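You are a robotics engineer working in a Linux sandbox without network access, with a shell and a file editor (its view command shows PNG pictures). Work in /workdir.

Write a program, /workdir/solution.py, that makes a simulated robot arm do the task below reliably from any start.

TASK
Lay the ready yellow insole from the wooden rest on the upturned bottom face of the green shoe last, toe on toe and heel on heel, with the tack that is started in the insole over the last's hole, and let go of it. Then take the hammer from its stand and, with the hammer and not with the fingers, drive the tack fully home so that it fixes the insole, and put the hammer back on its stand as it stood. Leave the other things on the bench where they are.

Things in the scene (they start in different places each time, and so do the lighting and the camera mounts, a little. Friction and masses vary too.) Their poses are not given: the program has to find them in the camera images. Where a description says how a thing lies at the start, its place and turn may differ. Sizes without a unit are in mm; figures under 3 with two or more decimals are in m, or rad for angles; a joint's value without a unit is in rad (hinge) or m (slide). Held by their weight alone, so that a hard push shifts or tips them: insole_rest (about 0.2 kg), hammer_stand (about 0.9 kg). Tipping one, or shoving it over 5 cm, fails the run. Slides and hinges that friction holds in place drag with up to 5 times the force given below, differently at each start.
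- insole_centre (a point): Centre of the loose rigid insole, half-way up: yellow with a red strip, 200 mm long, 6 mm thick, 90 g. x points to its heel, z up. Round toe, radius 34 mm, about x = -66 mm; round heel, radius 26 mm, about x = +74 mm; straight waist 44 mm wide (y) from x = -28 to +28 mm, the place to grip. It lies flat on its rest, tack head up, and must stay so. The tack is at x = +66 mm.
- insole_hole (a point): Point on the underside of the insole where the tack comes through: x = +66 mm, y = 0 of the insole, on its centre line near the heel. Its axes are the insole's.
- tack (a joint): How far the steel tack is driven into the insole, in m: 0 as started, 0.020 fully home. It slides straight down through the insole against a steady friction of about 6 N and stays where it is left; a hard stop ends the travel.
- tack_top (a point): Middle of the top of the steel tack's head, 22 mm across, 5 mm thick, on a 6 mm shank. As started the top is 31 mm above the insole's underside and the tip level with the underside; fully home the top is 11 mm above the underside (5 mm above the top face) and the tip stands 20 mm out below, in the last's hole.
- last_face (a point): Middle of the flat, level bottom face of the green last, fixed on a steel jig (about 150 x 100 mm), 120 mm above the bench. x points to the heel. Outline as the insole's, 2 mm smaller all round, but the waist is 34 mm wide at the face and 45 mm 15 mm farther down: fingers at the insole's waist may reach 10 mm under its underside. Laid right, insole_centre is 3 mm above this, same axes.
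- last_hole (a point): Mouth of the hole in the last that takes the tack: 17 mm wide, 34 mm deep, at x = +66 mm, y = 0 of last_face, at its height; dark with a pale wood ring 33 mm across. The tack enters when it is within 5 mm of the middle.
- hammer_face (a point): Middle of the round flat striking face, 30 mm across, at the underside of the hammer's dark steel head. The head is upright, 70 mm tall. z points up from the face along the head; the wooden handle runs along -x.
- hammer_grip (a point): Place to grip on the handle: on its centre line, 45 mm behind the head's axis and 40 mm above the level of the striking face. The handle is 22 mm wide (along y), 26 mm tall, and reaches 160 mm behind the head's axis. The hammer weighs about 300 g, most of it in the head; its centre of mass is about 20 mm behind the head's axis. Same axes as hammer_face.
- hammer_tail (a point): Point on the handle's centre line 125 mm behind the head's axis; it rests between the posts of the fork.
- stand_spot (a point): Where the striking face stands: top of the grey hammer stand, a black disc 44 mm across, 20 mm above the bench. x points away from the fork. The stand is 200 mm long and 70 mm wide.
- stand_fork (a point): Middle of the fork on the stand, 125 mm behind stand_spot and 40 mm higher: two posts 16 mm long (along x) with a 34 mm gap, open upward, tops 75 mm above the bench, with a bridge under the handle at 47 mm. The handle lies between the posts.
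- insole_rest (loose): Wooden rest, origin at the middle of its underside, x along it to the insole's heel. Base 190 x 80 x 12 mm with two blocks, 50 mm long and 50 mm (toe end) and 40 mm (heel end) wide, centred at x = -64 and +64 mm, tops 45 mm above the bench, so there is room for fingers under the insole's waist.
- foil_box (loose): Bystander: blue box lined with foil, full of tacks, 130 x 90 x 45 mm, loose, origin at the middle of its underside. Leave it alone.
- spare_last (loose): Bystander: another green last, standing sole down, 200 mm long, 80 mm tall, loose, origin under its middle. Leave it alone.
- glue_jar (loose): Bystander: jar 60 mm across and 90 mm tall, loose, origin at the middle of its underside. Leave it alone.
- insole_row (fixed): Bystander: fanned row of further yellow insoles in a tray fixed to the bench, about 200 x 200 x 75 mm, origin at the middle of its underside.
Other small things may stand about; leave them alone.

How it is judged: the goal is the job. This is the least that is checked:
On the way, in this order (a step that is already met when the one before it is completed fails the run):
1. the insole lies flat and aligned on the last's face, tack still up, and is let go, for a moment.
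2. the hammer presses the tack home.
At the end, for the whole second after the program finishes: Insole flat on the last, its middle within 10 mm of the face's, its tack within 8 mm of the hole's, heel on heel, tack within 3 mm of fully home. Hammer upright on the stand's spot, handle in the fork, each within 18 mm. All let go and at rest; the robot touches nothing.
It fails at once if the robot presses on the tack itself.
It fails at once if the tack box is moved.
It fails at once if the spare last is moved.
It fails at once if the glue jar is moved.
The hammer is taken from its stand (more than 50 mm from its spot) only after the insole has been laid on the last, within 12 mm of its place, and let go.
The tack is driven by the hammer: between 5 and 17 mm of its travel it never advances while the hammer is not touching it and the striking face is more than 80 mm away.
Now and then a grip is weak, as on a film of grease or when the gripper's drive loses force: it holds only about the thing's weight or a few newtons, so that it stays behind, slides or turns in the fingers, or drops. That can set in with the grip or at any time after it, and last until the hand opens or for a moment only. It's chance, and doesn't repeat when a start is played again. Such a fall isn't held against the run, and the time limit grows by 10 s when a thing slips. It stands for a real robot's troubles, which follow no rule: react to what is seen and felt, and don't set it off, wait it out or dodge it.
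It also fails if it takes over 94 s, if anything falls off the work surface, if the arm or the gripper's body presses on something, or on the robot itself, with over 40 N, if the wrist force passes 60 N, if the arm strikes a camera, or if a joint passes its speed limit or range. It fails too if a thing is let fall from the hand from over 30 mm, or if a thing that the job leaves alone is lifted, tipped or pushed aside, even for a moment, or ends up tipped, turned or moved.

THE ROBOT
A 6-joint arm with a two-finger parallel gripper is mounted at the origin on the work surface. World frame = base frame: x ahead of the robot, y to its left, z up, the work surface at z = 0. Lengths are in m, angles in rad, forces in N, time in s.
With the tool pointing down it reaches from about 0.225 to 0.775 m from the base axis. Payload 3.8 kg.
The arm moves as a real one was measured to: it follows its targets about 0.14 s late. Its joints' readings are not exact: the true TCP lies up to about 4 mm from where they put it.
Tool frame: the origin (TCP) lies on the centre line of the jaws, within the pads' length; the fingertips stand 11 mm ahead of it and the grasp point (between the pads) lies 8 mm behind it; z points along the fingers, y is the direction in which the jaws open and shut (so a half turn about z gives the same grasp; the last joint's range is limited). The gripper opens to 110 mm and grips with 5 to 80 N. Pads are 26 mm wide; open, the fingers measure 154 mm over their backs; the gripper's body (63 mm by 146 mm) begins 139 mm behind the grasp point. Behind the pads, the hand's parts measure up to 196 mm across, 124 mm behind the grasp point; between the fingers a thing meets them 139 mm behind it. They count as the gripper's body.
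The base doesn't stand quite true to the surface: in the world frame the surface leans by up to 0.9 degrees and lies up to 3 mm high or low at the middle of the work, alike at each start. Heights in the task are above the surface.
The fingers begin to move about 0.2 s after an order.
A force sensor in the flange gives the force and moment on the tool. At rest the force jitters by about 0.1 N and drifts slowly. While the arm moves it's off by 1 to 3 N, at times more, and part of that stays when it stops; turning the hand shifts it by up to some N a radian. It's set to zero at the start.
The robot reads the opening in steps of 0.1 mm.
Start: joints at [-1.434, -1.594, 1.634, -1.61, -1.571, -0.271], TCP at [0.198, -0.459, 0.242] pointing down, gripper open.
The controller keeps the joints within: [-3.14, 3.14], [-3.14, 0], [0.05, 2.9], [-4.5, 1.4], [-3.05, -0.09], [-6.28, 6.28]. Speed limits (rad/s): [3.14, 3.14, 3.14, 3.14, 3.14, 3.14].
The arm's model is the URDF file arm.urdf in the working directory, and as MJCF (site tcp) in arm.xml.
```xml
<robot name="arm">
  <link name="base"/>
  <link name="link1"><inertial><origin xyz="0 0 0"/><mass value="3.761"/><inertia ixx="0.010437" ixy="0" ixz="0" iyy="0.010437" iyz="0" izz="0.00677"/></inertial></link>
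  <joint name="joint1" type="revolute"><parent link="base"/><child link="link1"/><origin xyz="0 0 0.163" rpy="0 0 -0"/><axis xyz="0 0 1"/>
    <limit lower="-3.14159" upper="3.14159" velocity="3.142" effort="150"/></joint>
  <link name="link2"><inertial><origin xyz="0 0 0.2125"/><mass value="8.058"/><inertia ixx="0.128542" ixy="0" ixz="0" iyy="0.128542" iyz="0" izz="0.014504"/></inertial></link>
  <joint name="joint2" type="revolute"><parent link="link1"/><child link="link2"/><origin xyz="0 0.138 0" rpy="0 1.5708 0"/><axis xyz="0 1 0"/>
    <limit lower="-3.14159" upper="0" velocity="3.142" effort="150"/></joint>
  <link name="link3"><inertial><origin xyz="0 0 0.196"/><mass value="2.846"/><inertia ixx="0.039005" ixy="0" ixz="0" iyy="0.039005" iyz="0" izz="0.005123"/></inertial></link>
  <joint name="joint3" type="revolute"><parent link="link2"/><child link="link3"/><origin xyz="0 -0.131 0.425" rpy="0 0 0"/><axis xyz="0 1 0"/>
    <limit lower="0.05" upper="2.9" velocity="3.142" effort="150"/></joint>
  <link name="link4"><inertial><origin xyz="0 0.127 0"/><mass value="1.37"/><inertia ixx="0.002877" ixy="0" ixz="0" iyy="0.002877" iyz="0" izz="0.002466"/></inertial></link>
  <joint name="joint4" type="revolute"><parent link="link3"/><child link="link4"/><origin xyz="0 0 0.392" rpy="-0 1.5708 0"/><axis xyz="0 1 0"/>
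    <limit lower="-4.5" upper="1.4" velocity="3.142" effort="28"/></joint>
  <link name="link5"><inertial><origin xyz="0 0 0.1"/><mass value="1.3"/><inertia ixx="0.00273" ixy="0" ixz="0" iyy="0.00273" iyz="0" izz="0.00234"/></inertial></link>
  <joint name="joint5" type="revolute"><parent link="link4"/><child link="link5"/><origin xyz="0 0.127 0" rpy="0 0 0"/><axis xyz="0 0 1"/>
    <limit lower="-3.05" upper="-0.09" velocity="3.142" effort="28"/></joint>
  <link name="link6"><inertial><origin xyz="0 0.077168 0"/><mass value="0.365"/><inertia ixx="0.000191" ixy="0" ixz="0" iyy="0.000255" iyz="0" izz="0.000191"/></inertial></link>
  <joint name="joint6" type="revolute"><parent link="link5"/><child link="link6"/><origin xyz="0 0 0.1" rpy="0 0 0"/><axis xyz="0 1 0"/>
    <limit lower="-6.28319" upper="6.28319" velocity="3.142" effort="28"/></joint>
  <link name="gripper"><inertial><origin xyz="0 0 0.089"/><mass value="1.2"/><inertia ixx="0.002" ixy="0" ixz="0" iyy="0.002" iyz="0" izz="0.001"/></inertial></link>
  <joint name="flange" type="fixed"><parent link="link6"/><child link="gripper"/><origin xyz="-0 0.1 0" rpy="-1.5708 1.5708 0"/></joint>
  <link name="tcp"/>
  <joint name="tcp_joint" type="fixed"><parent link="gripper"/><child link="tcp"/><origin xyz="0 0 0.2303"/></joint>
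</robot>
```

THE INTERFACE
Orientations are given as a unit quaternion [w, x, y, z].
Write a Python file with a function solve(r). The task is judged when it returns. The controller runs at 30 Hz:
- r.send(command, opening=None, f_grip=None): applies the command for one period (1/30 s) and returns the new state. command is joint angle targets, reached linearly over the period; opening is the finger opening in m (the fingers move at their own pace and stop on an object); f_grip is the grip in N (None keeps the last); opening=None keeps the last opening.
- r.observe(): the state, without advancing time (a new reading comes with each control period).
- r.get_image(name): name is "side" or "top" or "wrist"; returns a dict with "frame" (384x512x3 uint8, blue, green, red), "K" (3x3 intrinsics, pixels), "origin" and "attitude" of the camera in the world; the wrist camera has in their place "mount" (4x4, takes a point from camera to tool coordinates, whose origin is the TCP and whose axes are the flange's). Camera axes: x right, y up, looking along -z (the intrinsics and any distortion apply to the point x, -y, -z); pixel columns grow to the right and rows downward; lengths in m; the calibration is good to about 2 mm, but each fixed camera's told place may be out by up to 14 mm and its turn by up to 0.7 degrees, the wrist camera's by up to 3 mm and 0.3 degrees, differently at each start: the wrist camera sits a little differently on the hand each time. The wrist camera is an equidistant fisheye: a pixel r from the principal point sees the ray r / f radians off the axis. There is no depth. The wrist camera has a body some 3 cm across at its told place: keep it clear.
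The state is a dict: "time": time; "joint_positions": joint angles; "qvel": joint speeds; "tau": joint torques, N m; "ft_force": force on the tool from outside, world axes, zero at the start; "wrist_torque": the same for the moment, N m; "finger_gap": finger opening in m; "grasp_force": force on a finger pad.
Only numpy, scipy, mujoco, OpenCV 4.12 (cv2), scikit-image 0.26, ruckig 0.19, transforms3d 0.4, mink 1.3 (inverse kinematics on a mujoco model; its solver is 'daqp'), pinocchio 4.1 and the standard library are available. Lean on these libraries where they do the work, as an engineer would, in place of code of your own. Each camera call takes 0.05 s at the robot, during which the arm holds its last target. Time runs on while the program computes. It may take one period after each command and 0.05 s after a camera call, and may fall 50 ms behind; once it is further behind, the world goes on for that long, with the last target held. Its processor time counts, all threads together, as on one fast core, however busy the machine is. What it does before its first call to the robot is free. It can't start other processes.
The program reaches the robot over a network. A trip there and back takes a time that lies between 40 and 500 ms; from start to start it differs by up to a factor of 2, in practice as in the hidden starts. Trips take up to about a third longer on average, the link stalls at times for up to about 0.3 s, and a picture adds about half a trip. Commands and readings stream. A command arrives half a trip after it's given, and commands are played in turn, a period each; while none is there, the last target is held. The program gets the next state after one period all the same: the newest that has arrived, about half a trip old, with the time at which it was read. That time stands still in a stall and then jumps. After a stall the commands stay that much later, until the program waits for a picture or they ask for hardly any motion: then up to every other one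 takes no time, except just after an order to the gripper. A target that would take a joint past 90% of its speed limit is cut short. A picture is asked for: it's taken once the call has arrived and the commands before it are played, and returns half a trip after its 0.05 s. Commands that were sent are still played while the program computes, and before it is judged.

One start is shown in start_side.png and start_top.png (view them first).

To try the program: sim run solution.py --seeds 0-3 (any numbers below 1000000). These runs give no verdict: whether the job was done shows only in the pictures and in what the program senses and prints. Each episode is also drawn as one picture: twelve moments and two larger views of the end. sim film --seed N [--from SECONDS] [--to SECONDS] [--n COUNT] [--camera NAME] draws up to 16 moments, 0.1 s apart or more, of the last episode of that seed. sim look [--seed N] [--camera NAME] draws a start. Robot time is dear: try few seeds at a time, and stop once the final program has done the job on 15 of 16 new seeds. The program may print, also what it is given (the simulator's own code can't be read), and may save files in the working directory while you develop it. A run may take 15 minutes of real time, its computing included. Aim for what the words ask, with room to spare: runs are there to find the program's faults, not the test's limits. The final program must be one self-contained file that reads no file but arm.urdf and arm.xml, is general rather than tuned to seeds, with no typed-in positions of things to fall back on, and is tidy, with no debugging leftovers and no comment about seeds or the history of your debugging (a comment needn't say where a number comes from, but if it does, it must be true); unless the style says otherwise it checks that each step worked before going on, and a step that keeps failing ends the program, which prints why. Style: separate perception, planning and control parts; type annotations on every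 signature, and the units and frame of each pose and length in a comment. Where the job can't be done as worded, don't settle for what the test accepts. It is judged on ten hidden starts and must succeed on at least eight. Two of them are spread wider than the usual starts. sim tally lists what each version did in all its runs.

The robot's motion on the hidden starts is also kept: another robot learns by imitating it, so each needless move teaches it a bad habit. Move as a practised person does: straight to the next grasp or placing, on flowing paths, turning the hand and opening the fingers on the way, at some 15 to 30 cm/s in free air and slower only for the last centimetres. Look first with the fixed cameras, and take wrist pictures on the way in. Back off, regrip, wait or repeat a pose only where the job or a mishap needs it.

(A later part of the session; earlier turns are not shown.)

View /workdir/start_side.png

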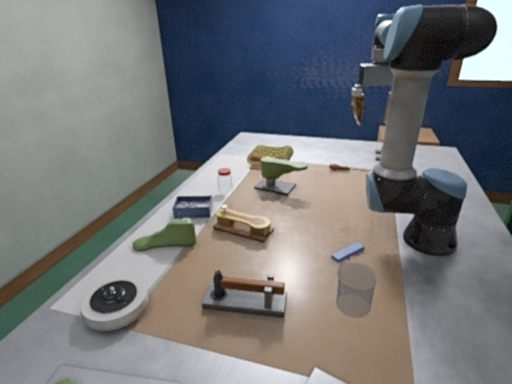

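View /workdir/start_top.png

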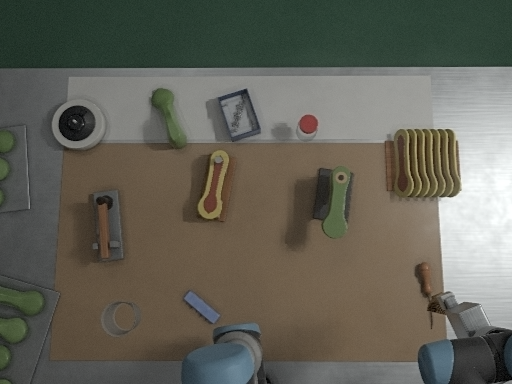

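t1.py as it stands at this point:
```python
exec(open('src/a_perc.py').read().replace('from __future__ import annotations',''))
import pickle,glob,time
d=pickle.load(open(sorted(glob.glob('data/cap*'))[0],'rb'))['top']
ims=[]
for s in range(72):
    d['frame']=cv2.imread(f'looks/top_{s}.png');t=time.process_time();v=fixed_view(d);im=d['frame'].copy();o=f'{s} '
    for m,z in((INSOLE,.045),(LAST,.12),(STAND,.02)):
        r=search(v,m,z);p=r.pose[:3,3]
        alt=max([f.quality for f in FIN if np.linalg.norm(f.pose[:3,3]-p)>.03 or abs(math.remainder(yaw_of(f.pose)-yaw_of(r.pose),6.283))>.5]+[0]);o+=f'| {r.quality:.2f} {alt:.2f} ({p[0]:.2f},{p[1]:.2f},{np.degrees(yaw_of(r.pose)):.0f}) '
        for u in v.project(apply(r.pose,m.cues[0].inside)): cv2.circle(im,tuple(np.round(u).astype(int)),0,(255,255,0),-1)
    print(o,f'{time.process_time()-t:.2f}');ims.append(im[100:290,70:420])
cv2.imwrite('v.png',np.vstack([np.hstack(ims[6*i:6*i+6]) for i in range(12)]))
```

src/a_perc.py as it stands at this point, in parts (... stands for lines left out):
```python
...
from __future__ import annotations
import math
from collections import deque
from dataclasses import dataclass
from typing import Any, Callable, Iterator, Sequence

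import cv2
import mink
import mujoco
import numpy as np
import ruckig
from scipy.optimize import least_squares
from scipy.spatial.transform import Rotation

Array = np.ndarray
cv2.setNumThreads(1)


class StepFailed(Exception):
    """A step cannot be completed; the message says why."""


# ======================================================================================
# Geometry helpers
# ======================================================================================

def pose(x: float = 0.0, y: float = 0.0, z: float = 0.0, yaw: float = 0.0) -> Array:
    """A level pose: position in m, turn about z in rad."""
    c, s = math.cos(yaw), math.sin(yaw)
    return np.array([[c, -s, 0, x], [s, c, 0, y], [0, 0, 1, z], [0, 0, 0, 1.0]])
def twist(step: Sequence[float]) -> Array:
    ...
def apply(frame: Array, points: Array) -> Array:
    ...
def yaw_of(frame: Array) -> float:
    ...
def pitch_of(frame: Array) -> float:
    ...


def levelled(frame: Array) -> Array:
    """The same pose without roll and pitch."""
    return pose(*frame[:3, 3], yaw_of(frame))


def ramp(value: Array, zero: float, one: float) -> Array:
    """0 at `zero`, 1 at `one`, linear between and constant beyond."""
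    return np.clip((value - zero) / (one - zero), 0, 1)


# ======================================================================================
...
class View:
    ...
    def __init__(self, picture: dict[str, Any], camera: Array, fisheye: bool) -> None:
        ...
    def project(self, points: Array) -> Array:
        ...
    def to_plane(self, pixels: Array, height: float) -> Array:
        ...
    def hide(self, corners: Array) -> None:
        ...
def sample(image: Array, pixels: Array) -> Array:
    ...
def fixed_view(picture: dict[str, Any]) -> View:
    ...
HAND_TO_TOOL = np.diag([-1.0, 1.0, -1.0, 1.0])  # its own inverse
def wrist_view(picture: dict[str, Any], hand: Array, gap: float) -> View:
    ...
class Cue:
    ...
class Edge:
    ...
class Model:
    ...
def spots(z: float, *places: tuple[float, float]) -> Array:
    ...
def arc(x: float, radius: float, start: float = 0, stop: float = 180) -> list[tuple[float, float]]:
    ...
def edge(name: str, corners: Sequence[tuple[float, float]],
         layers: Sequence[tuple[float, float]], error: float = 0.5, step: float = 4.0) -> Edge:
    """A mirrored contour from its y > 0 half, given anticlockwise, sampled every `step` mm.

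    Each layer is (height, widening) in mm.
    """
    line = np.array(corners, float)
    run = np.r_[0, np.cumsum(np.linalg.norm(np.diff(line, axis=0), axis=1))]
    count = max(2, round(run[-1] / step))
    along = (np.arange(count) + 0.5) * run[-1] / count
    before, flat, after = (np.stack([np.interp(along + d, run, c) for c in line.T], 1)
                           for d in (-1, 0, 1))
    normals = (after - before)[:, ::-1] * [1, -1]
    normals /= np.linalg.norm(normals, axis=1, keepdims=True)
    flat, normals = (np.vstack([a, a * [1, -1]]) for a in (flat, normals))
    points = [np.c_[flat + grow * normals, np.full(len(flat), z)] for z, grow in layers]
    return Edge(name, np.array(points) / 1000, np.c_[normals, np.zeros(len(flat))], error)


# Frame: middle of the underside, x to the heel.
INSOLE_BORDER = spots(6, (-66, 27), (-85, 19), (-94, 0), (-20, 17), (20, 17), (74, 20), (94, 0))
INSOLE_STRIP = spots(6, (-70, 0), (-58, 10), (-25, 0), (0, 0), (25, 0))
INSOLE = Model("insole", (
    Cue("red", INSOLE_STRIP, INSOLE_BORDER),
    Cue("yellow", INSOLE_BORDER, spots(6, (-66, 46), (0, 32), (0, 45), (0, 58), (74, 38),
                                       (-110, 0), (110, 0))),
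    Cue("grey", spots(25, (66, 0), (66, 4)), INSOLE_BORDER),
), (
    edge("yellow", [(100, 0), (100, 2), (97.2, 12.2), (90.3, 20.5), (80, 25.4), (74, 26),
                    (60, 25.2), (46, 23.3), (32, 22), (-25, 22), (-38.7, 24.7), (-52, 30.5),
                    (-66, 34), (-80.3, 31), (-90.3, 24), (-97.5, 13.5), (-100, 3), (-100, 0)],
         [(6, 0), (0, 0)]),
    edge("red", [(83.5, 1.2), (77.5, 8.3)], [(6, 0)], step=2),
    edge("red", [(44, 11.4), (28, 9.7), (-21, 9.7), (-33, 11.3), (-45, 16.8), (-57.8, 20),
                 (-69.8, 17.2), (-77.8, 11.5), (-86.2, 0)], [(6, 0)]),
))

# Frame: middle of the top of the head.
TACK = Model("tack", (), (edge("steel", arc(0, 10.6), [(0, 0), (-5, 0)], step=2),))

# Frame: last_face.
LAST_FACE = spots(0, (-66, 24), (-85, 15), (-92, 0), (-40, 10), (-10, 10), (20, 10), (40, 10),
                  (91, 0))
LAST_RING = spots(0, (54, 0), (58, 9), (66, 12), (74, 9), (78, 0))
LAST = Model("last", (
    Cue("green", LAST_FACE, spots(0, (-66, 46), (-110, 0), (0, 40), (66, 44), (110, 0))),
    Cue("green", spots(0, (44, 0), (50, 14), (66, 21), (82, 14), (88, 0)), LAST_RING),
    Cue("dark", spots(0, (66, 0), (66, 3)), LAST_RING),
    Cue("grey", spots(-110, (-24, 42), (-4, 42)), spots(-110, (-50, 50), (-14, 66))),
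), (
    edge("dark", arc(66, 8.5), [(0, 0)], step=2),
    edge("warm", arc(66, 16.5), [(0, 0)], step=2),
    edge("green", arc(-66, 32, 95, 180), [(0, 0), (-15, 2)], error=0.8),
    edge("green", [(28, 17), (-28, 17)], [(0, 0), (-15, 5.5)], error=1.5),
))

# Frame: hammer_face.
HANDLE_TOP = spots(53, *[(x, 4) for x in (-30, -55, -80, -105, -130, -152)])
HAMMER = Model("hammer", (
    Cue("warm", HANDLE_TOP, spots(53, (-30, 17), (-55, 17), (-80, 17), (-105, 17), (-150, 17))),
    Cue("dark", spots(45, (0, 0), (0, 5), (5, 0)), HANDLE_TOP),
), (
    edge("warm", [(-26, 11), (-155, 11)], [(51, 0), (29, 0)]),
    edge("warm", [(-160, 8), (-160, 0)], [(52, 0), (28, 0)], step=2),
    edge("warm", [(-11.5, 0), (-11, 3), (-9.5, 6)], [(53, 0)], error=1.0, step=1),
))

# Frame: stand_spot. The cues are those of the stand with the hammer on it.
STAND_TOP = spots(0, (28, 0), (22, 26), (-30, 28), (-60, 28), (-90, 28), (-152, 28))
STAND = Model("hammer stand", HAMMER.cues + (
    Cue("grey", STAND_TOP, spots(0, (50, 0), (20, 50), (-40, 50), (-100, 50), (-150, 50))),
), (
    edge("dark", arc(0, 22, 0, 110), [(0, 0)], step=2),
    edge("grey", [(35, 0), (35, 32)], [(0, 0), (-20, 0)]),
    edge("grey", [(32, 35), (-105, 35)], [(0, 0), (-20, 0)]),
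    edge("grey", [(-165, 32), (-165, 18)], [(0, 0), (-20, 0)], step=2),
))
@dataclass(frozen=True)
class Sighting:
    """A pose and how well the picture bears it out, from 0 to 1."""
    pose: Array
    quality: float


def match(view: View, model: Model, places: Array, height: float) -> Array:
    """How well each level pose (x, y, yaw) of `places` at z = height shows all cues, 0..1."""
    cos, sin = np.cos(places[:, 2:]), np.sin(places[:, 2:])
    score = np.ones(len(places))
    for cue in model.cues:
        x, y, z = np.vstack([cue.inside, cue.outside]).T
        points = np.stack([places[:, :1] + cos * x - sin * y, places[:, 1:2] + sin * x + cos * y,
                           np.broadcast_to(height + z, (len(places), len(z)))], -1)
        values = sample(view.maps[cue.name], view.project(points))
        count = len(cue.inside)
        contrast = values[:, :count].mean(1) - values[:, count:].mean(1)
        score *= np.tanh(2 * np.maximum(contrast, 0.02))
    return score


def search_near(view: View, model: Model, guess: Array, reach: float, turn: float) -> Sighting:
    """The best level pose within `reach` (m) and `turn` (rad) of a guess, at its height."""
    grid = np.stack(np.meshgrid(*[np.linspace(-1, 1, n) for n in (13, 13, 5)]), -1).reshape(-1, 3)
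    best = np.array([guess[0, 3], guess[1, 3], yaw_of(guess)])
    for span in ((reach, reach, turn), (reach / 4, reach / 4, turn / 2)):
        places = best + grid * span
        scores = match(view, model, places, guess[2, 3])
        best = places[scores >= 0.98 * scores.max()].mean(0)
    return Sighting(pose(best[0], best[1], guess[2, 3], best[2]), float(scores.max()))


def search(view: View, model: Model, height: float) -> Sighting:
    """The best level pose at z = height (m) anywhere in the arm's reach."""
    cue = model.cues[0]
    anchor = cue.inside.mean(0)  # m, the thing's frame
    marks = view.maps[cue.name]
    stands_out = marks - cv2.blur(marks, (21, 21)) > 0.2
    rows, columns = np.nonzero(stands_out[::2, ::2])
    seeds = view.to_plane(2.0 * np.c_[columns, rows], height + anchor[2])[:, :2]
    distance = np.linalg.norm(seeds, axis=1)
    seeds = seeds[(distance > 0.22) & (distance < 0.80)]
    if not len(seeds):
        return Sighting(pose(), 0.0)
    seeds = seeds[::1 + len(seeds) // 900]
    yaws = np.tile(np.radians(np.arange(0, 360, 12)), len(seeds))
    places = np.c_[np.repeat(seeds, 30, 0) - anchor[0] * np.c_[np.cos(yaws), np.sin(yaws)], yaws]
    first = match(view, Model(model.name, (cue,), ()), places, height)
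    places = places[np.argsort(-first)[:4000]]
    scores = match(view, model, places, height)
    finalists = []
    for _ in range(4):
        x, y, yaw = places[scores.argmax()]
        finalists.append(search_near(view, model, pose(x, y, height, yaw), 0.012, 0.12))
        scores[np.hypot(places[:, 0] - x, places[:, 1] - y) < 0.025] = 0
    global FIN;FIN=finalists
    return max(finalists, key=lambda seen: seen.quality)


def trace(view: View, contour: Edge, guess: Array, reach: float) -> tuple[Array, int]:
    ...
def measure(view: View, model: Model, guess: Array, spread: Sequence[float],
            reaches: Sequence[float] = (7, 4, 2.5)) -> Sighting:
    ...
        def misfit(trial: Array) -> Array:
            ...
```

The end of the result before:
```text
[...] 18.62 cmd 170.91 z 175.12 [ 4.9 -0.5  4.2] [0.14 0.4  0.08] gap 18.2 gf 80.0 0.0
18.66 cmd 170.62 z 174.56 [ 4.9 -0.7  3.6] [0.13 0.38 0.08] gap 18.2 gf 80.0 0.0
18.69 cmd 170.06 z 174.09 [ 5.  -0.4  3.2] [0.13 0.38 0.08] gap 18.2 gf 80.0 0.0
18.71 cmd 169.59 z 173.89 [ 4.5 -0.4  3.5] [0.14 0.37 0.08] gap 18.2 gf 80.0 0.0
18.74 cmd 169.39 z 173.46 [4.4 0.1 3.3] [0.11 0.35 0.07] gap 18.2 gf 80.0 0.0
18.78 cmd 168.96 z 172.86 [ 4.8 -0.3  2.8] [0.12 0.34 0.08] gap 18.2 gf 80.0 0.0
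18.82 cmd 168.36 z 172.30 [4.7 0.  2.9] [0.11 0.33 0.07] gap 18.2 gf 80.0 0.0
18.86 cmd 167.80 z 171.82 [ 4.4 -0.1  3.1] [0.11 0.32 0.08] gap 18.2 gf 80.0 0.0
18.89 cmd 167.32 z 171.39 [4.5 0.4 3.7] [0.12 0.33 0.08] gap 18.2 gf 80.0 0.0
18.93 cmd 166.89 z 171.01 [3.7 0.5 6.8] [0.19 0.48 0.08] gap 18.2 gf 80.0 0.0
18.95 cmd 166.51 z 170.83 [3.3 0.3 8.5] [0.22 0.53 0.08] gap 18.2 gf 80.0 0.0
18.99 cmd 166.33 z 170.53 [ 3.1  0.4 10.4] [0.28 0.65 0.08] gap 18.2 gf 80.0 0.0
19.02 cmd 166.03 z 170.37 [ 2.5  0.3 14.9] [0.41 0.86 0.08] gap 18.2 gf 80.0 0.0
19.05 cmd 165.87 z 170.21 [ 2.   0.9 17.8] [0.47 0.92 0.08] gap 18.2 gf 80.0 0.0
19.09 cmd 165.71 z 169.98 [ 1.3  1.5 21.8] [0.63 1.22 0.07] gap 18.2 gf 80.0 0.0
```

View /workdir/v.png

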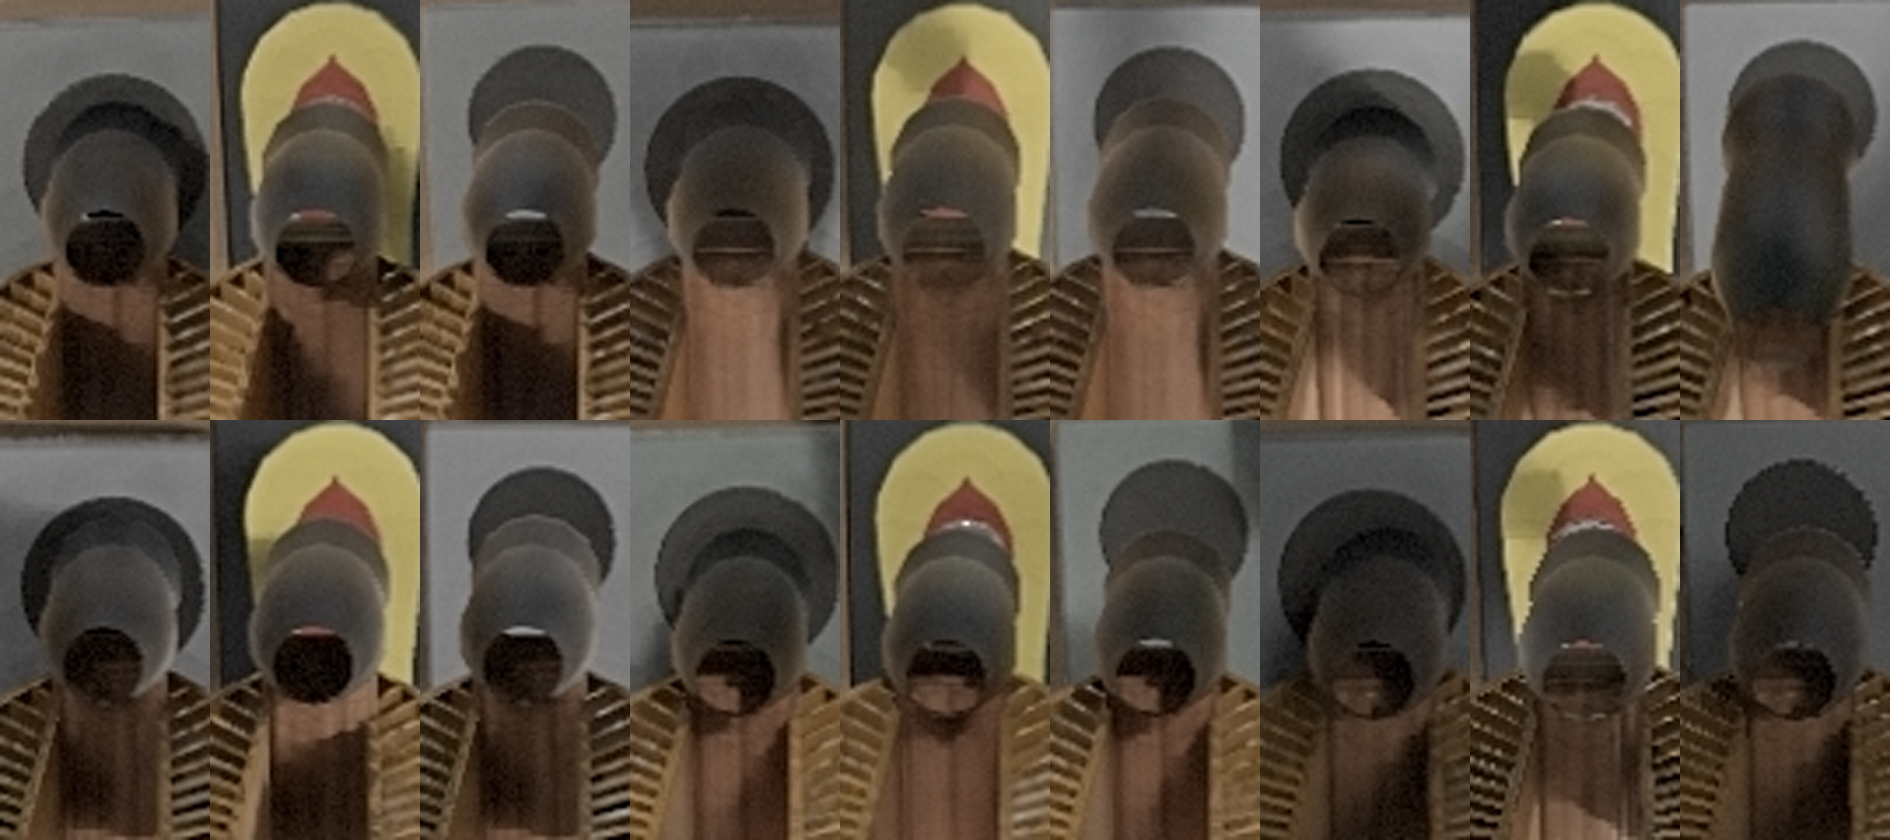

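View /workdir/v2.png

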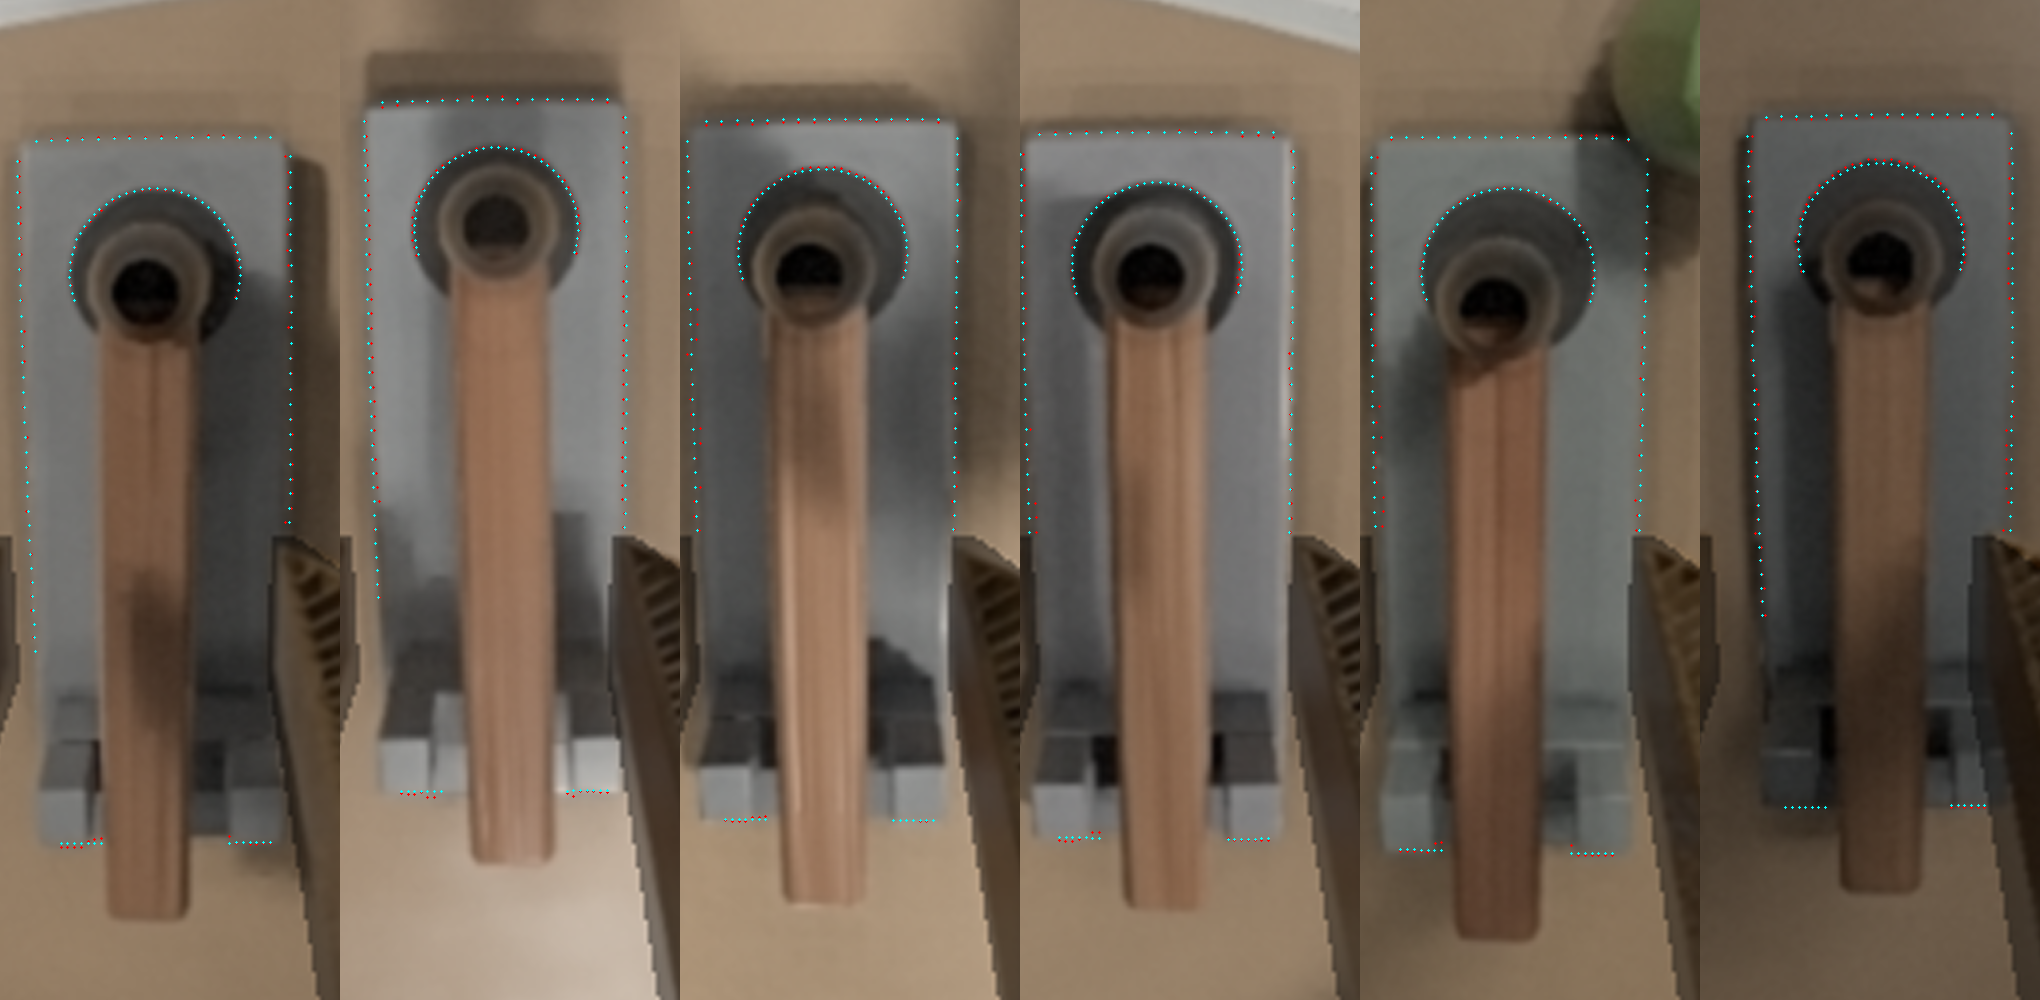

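```bash
cd /workdir; python - <<'E'
p='src/a_perc.py';s=open(p).read()
s=s.replace('''edge("grey", [(-165, 32), (-165, 18)], [(0, 0), (-20, 0)], step=2)''','''edge("grey", [(-165, 29), (-165, 19)], [(0, 0), (-20, 0), (55, -32)], step=1)''')
s=s.replace('''    edge("warm", [(-11.5, 0), (-11, 3), (-9.5, 6)], [(53, 0)], error=1.0, step=1),\n''','')
open(p,'w').write(s)
E
cat > t7.py <<'E'
exec(open('an.py').read())
o=[]
for tag,zs,zl in ((94381,26.5,128.8),(15413,18.6,120.4),(47849,24.4,123.2),(83483,27.5,124.2),(77990,29.9,123.3),(32602,18.5,126.7)):
    log,imgs=load(tag);top=fixed_view(imgs[0][1])
    w=[i for i in imgs if i[0]=='wrist'];S=search(top,STAND,.02).pose;L=search(top,LAST,.12).pose
    for k in (3,-1):
        v=wv(w[k]);s=measure(v,STAND,search_near(v,STAND,S,.036,.12).pose,(.02,.02,.008,.003,.003,.1))
        h=measure(v,HAMMER,levelled(s.pose),(.01,.005,.0005,.001,.001,.05))
        print(tag,fmt(s),'dz %.1f'%(s.pose[2,3]*1e3-zs),'| ham',fmt(Sighting(np.linalg.inv(levelled(s.pose))@h.pose,h.quality)))
    v=wv(w[1]);l=measure(v,LAST,search_near(v,LAST,L,.036,.12).pose,SP);print('     last',fmt(l),'dz %.1f'%(l.pose[2,3]*1e3-zl))
    u=int(v.project(l.pose[:3,3])[0]*4);o.append(draw(v,[(LAST,l.pose)],4)[0:1000,u-170:u+170])
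cv2.imwrite('v.png',np.hstack(o))
E
python t7.py
```

View /workdir/v.png

```text
94381 q0.99 [638.9  68.2  24.9] yaw -7.9 pitch 0.2 dz -1.6 | ham q0.61 [ 1.3 -1.1 -0.8] yaw -2.2 pitch -0.0
94381 q1.00 [638.1  68.3  24.1] yaw -8.1 pitch 0.3 dz -2.4 | ham q0.71 [ 0.7 -2.5 -1.1] yaw -3.1 pitch -0.0
     last q0.88 [542.2 351.6 124.7] yaw 2.6 pitch -0.2 dz -4.1
15413 q0.97 [ 548.8 -291.7   12.3] yaw -11.4 pitch 0.7 dz -6.3 | ham q0.93 [ 0.5 -1.9  0.1] yaw 0.5 pitch 0.0
15413 q0.75 [ 548.1 -291.6   17.3] yaw -11.4 pitch 0.3 dz -1.3 | ham q0.99 [ 2.8 -2.1 -0.2] yaw 0.4 pitch -0.0
     last q0.89 [489.6 -66.6 120.6] yaw -18.9 pitch 0.2 dz 0.2
47849 q0.95 [557.3 -32.7  21.3] yaw -0.9 pitch 0.1 dz -3.1 | ham q0.74 [-0.7 -1.3 -0.7] yaw -0.5 pitch -0.0
47849 q0.91 [557.2 -32.6  22.7] yaw -1.4 pitch 0.2 dz -1.7 | ham q0.72 [ 0.8  0.1 -0.6] yaw 0.5 pitch -0.0
     last q0.88 [ 512.5 -159.6  123.3] yaw -20.5 pitch 0.1 dz 0.1
83483 q0.95 [642.8  69.8  24.7] yaw 13.9 pitch 0.1 dz -2.8 | ham q0.74 [ 3.2 -1.1 -0.6] yaw 0.6 pitch -0.0
83483 q0.92 [641.8  69.8  24.4] yaw 13.7 pitch 0.3 dz -3.1 | ham q0.86 [ 3.7 -1.3  0.1] yaw 0.5 pitch -0.0
     last q0.89 [ 477.3 -189.6  123.6] yaw -14.8 pitch 0.5 dz -0.6
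77990 q0.95 [561.6 394.1  28.6] yaw 7.8 pitch 0.1 dz -1.3 | ham q0.82 [-2.8 -0.2 -1.1] yaw -0.4 pitch -0.0
77990 q0.97 [561.1 393.8  28.8] yaw 8.6 pitch 0.2 dz -1.1 | ham q0.81 [-2.7 -0.9 -0.7] yaw -1.4 pitch -0.0
     last q0.92 [ 572.3 -317.4  122.1] yaw 15.8 pitch 0.1 dz -1.2
32602 q0.93 [ 444.5 -438.5   14.3] yaw -55.4 pitch 0.5 dz -4.2 | ham q0.86 [-3.5 -0.8 -0.6] yaw -1.1 pitch -0.0
32602 q0.95 [ 444.1 -438.    16.7] yaw -55.1 pitch 0.5 dz -1.8 | ham q0.92 [-1.8 -3.  -0.4] yaw -1.6 pitch -0.0
     last q0.89 [513.1 347.8 125.4] yaw 22.0 pitch -0.2 dz -1.3
```

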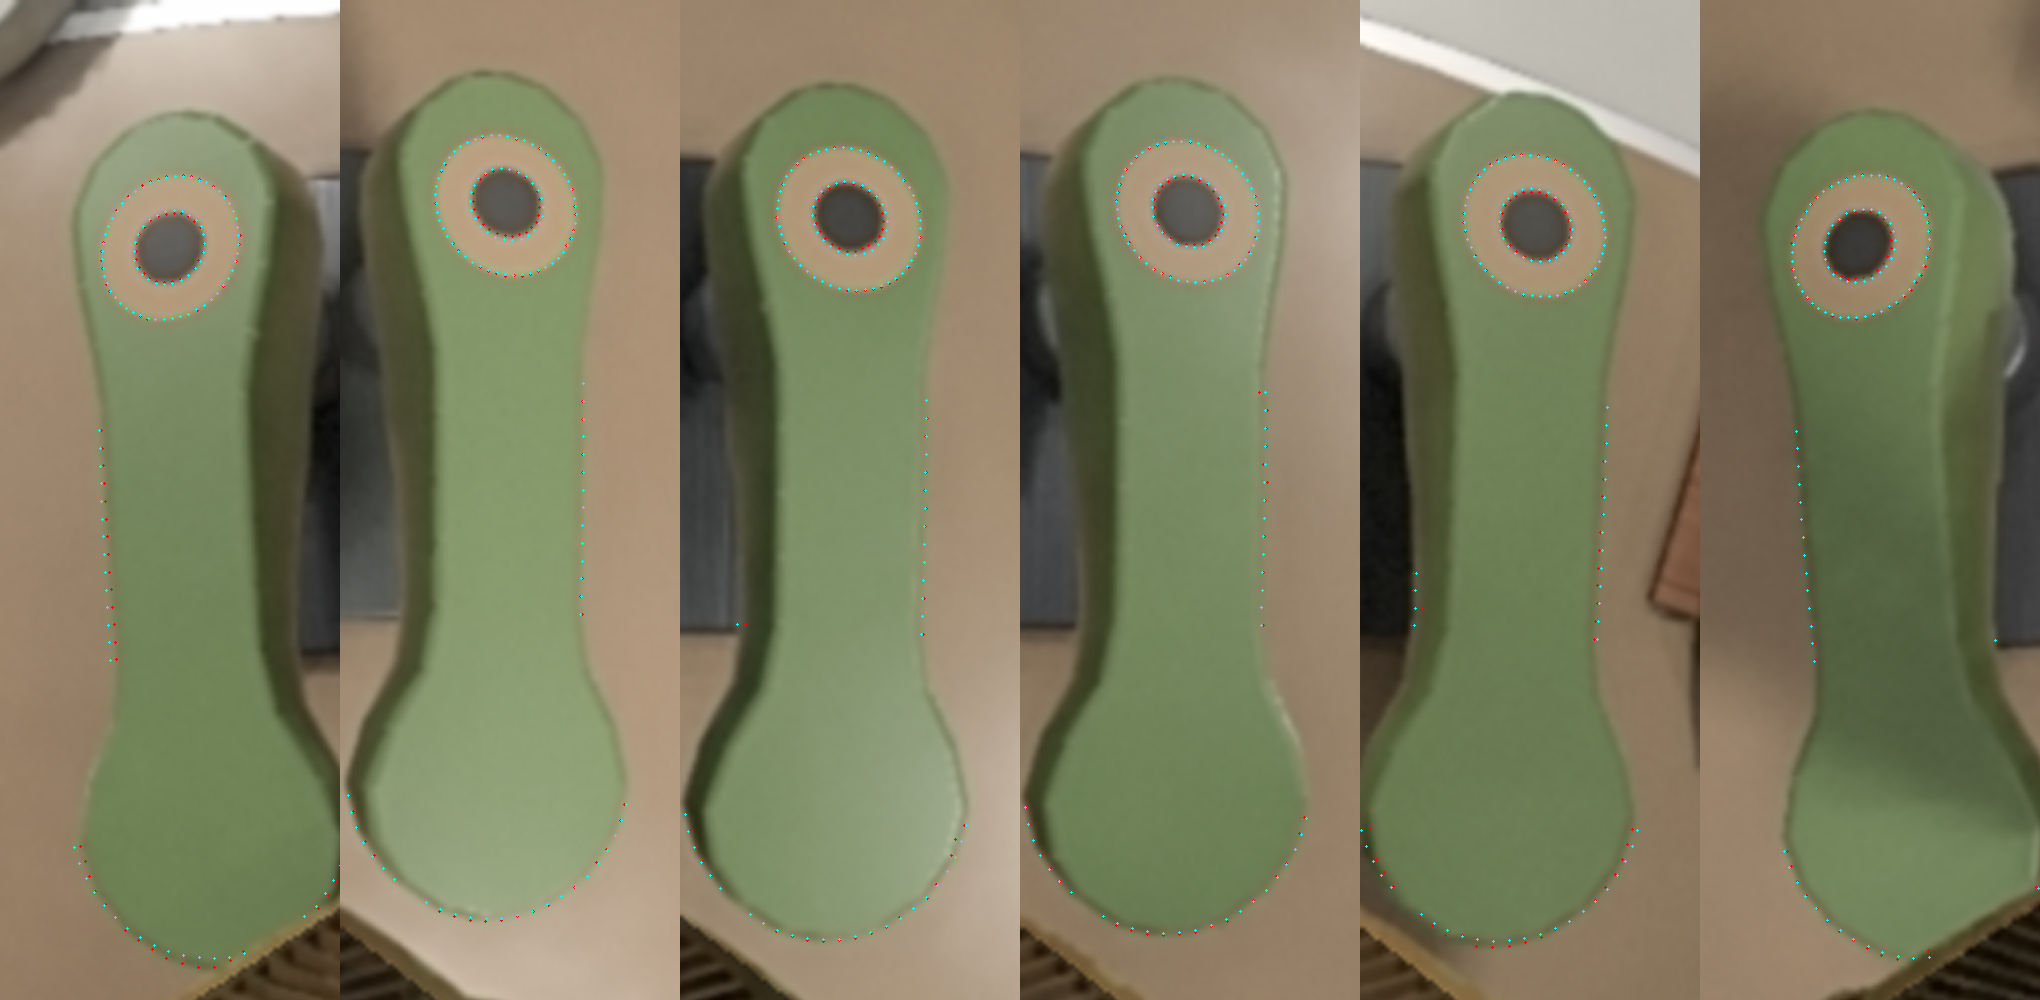

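```bash
cd /workdir; python - <<'E'
p='src/a_perc.py';s=open(p).read()
s=s.replace('''    edge("green", arc(-66, 32, 95, 180), [(0, 0), (-15, 2)], error=0.8),
''','''    edge("green", arc(74, 24, 0, 45), [(0, 0)], error=0.8, step=3),
    edge("green", arc(-66, 32, 130, 180), [(0, 0), (-15, 1)], error=0.8, step=2),
''')
open(p,'w').write(s)
E
cat > t8.py <<'E'
exec(open('an.py').read())
import collections
R=collections.defaultdict(list)
def res(v,m,T):
    for i,e in enumerate(m.edges):
        t,n=trace(v,e,T,4)
        if len(t):
            P=apply(T,t[:,:3]);d=np.linalg.norm(P-v.camera[:3,3],axis=1)
            R[m.name,i].append((round(float(np.median(((t[:,3:5]-v.project(P))*t[:,5:7]).sum(1)*d/297e-3)),1),round(len(t)/n,1)))
for tag,zs,zl in ((94381,26.5,128.8),(15413,18.6,120.4),(47849,24.4,123.2),(83483,27.5,124.2),(77990,29.9,123.3),(32602,18.5,126.7)):
    log,imgs=load(tag);top=fixed_view(imgs[0][1])
    w=[i for i in imgs if i[0]=='wrist'];S=search(top,STAND,zs/1e3).pose;L=search(top,LAST,zl/1e3).pose
    F=(.02,.02,.00005,.0005,.0005,.1)
    v=wv(w[3]);s=measure(v,STAND,search_near(v,STAND,S,.036,.12).pose,F);res(v,STAND,s.pose)
    h=measure(v,HAMMER,s.pose,(.00005,.005,.00005,.001,.001,.05));res(v,HAMMER,h.pose)
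    v=wv(w[1]);l=measure(v,LAST,search_near(v,LAST,L,.036,.12).pose,F);res(v,LAST,l.pose)
for k in R: print(k,R[k])
E
python t8.py
```

```text
('hammer stand', 0) [(-0.3, 1.0), (-0.0, 1.0), (-0.1, 1.0), (-0.3, 1.0), (-0.0, 1.0), (0.2, 1.0)]
('hammer stand', 1) [(-0.1, 1.0), (-1.2, 1.0), (-1.4, 1.0), (-0.3, 1.0), (-0.2, 1.0), (-1.5, 1.0)]
('hammer stand', 2) [(-0.1, 1.0), (-1.5, 1.0), (-0.6, 1.0), (-0.5, 1.0), (-0.6, 1.0), (-1.0, 1.0)]
('hammer stand', 3) [(-0.5, 1.0), (-1.5, 1.0), (-1.0, 1.0), (-1.0, 1.0), (-0.2, 1.0), (-0.4, 1.0)]
('hammer', 0) [(-1.0, 1.0), (-0.2, 1.0), (-0.3, 1.0), (-0.4, 1.0), (-0.5, 1.0), (-0.6, 1.0)]
('hammer', 1) [(-2.3, 1.0), (-3.5, 1.0), (-1.1, 1.0), (-3.8, 1.0), (0.8, 1.0), (0.8, 0.9)]
('last', 0) [(-0.5, 1.0), (-0.7, 1.0), (-0.6, 1.0), (-0.5, 1.0), (-0.5, 1.0), (-0.6, 1.0)]
('last', 1) [(-0.1, 1.0), (-0.0, 1.0), (0.0, 1.0), (-0.1, 1.0), (-0.1, 1.0), (0.1, 1.0)]
('last', 2) [(-0.3, 1.0), (0.2, 1.0), (0.0, 1.0), (-0.2, 1.0), (-0.4, 1.0), (0.0, 1.0)]
('last', 3) [(-1.1, 1.0), (0.4, 1.0), (0.2, 1.0), (0.2, 1.0), (-0.0, 1.0), (-0.3, 1.0)]
('last', 4) [(-3.4, 1.0), (0.0, 0.8), (0.1, 0.6), (0.1, 0.6), (-0.3, 0.8), (0.0, 0.5)]
```

```bash
cd /workdir; python - <<'E'
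p='src/a_perc.py';s=open(p).read()
s=s.replace("    global FIN;FIN=finalists\n","")
s=s.replace('arc(66, 8.5)','arc(66, 8)').replace('[(-26, 11), (-155, 11)]','[(-26, 10.5), (-155, 10.5)]')
s=s.replace('[(35, 0), (35, 32)]','[(34.3, 0), (34.3, 32)]').replace('[(32, 35), (-105, 35)]','[(32, 34.3), (-105, 34.3)]').replace('[(-165, 29), (-165, 19)]','[(-164.3, 29), (-164.3, 19)]')
s=s.replace('[(-160, 8), (-160, 0)]','[(-159.5, 8), (-159.5, 0)]')
a=s.index('def match(');b=s.index('def search_near')
s=s[:a]+'''def match(view: View, cues: Sequence[Cue], poses: Array) -> Array:
    """How well the picture shows all cues, from 0 to 1, for each of the poses (n, 4, 4)."""
    score = np.ones(len(poses))
    for cue in cues:
        local = np.vstack([cue.inside, cue.outside])
        points = local @ poses[:, :3, :3].transpose(0, 2, 1) + poses[:, None, :3, 3]
        values = sample(view.maps[cue.name], view.project(points))
        count = len(cue.inside)
        contrast = values[:, :count].mean(1) - values[:, count:].mean(1)
        score *= np.tanh(2 * np.maximum(contrast, 0.02))
    return score


def level_poses(places: Array, height: float) -> Array:
    """Poses (n, 4, 4) at z = height (m) from rows of x (m), y (m) and yaw (rad)."""
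    poses = np.tile(pose(z=height), (len(places), 1, 1))
    cos, sin = np.cos(places[:, 2]), np.sin(places[:, 2])
    poses[:, :2, :2] = np.stack([cos, -sin, sin, cos], 1).reshape(-1, 2, 2)
    poses[:, :2, 3] = places[:, :2]
    return poses


'''+s[b:]
s=s.replace("match(view, model, places, guess[2, 3])","match(view, model.cues, level_poses(places, guess[2, 3]))")
s=s.replace("match(view, Model(model.name, (cue,), ()), places, height)","match(view, [cue], level_poses(places, height))")
s=s.replace("match(view, model, places, height)","match(view, model.cues, level_poses(places, height))")
s=s.replace("cv2.blur(marks, (21, 21)) > 0.2","cv2.blur(marks, (41, 41) if view.fisheye else (21, 21)) > 0.2")
s+='''
# How far a pose may be from its guess, as `measure` takes it.
LYING_LEVEL = (0.02, 0.02, 0.008, 0.004, 0.004, 0.1)
LYING_ANYHOW = (0.02, 0.02, 0.03, 0.2, 0.2, 0.1)
BETWEEN_PADS = (0.01, 0.005, 0.005, 0.01, 0.1, 0.02)
BARELY_MOVED = (0.003, 0.003, 0.001, 0.002, 0.002, 0.02)
CONVINCING = 0.6  # share of a model's edge points that must fit


def locate(view: View, model: Model, guess: Array) -> Sighting:
    """Measure a thing that lies level within some 35 mm of a guess."""
    return measure(view, model, search_near(view, model, guess, 0.036, 0.12).pose, LYING_LEVEL)


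def locate_fallen(view: View, model: Model, heights: Sequence[float]) -> Sighting:
    """Find a thing that may lie anywhere in view, aslant, near any of these heights (m)."""
    sightings = []
    for height in heights:
        rough = search(view, model, height)
        fine = measure(view, model, rough.pose, LYING_ANYHOW, (9, 7, 4, 2.5))
        sightings.append(Sighting(fine.pose, fine.quality * min(1.0, rough.quality / 0.6)))
    return max(sightings, key=lambda seen: seen.quality)


def tack_rise(view: View, insole: Array) -> float:
    """Height in m of the tack's top over the insole's underside, from a slanting view."""
    seen = measure(view, TACK, insole @ pose(TACK_X, 0, (TACK_UP + TACK_HOME) / 2),
                   (1e-4, 1e-4, 0.02, 1e-3, 1e-3, 1e-3))
    return float((inv(insole) @ seen.pose)[2, 3]) if seen.quality > CONVINCING else math.inf


def hammer_turn(side: View, hand: Array, held: Array) -> float:
    """How far the hammer has turned head-down between the pads, in rad; 0 if unclear.

    `held` is its pose in the hand frame as it was gripped. The shifts that are tried
    allow for its sliding and for the side camera's calibration.
    """
    shifts = np.stack(np.meshgrid(*[np.linspace(-0.027, 0.027, 13)] * 2), -1).reshape(-1, 2)
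    turns = np.radians(np.arange(-30, 91, 5))
    scores = []
    for turn in turns:
        poses = np.tile(hand @ turned_in_hand(turn) @ held, (len(shifts), 1, 1))
        poses[:, [0, 2], 3] += shifts
        scores.append(match(side, HAMMER_PROFILE, poses).max())
    return float(turns[np.argmax(scores)]) if max(scores) > 0.3 else 0.0

'''
s=s.replace('''# Frame: stand_spot.''','''HANDLE_LINE = np.array([(x, 0, 40) for x in (-65, -85, -105, -125, -140, -152)]) / 1000
HAMMER_PROFILE = (  # as seen from the side
    Cue("warm", HANDLE_LINE, HANDLE_LINE + [0, 0, 0.026]),
    Cue("warm", HANDLE_LINE, HANDLE_LINE - [0, 0, 0.026]),
    Cue("warm", HANDLE_LINE, np.array([(0, 0, z) for z in (8, 22, 40, 56)]) / 1000),
)

# Frame: stand_spot.''')
s=s.replace('''def ramp(value''','''def turned_in_hand(turn: float) -> Array:
    """A turn (rad) about the line through the pads' middles, in the hand frame."""
    return pose(z=GRASP_POINT) @ twist((0, 0, 0, 0, turn, 0)) @ pose(z=-GRASP_POINT)


def ramp(value''')
s=s.replace("import ruckig\n","import ruckig\nfrom numpy.linalg import inv\n")
s=s.replace('''cv2.setNumThreads(1)
''','''cv2.setNumThreads(1)

# Sizes from the task, m.
REST_HEIGHT, LAST_HEIGHT, STAND_HEIGHT = 0.045, 0.120, 0.020  # over the bench
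INSOLE_WAIST, HANDLE_WIDTH = 0.044, 0.022
TACK_X = 0.066  # along the insole and along the last
TACK_UP, TACK_HOME = 0.031, 0.011  # the tack's top over the insole's underside
GRASP_POINT = 0.008  # over the TCP, hand frame
''')
open(p,'w').write(s)
E
python t7.py; cat > t9.py <<'E'
exec(open('an.py').read())
import time
for tag in (88453,73426,94381,15413,47849,83483,77990,32602):
    log,imgs=load(tag)
    for i in imgs:
        if i[0]=='side':
            t=time.process_time();print(tag,round(np.degrees(hammer_turn(fixed_view(i[1]),fk(i[3]['joint_positions']),pose(.029,0,-.031)))),round(time.process_time()-t,2))
E
python t9.py
```

```text
94381 q0.99 [639.3  68.1  27. ] yaw -8.0 pitch 0.1 dz 0.5 | ham q0.61 [ 2.1 -1.  -0.7] yaw -2.0 pitch -0.0
94381 q0.98 [638.5  68.3  26.2] yaw -8.4 pitch 0.0 dz -0.3 | ham q0.74 [ 1.6 -2.2 -0.7] yaw -2.6 pitch -0.0
     last q0.89 [542.  351.4 125.8] yaw 2.3 pitch -0.2 dz -3.0
15413 q0.99 [ 548.9 -291.8   15. ] yaw -11.5 pitch 0.4 dz -3.6 | ham q0.90 [ 1.9 -2.1  0.7] yaw 0.5 pitch 0.0
15413 q0.94 [ 548.3 -291.7   18.6] yaw -11.8 pitch 0.2 dz -0.0 | ham q0.99 [ 4.1 -2.1  0.8] yaw 0.8 pitch 0.0
     last q0.90 [489.6 -66.3 121.1] yaw -19.0 pitch 0.1 dz 0.7
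47849 q0.98 [557.6 -32.8  23.4] yaw -0.8 pitch 0.0 dz -1.0 | ham q0.81 [ 0.2 -1.9 -0.4] yaw -1.0 pitch -0.0
47849 q0.94 [557.6 -32.7  24.7] yaw -1.6 pitch -0.0 dz 0.3 | ham q0.81 [ 1.5 -1.1 -0.6] yaw 0.3 pitch -0.0
     last q0.91 [ 512.5 -159.4  123.7] yaw -20.5 pitch 0.1 dz 0.5
83483 q0.99 [643.1  69.7  26.8] yaw 13.9 pitch 0.0 dz -0.7 | ham q0.83 [ 4.1 -0.6 -0.2] yaw 1.0 pitch -0.0
83483 q0.96 [642.4  69.8  26.5] yaw 13.8 pitch 0.1 dz -1.0 | ham q0.94 [ 4.8 -1.2  0.5] yaw 0.6 pitch 0.0
     last q0.90 [ 477.2 -189.2  124.2] yaw -14.9 pitch 0.4 dz -0.0
77990 q0.95 [562.  394.   30.6] yaw 7.9 pitch -0.0 dz 0.7 | ham q0.88 [-1.6 -0.3 -0.4] yaw -0.6 pitch -0.0
77990 q0.98 [561.5 393.8  30.8] yaw 8.3 pitch -0.0 dz 0.9 | ham q0.90 [-1.6 -1.4 -0.3] yaw -1.3 pitch 0.0
     last q0.93 [ 571.9 -316.8  123.1] yaw 15.4 pitch 0.2 dz -0.2
32602 q0.99 [ 444.7 -438.8   17.4] yaw -55.6 pitch 0.3 dz -1.1 | ham q0.92 [-1.9 -1.  -0. ] yaw -0.9 pitch 0.0
32602 q0.99 [ 444.3 -438.5   18.9] yaw -55.3 pitch 0.3 dz 0.4 | ham q0.97 [-0.5 -3.4  0.2] yaw -1.4 pitch 0.0
     last q0.89 [512.8 349.3 124.1] yaw 21.0 pitch -0.5 dz -2.6
88453 0 0.03
88453 0 0.03
73426 5 0.02
73426 5 0.02
94381 40 0.02
94381 85 0.02
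15413 -5 0.02
15413 0 0.02
47849 0 0.02
47849 -20 0.02
83483 0 0.02
83483 0 0.03
77990 0 0.03
77990 5 0.03
32602 45 0.02
32602 0 0.02
```

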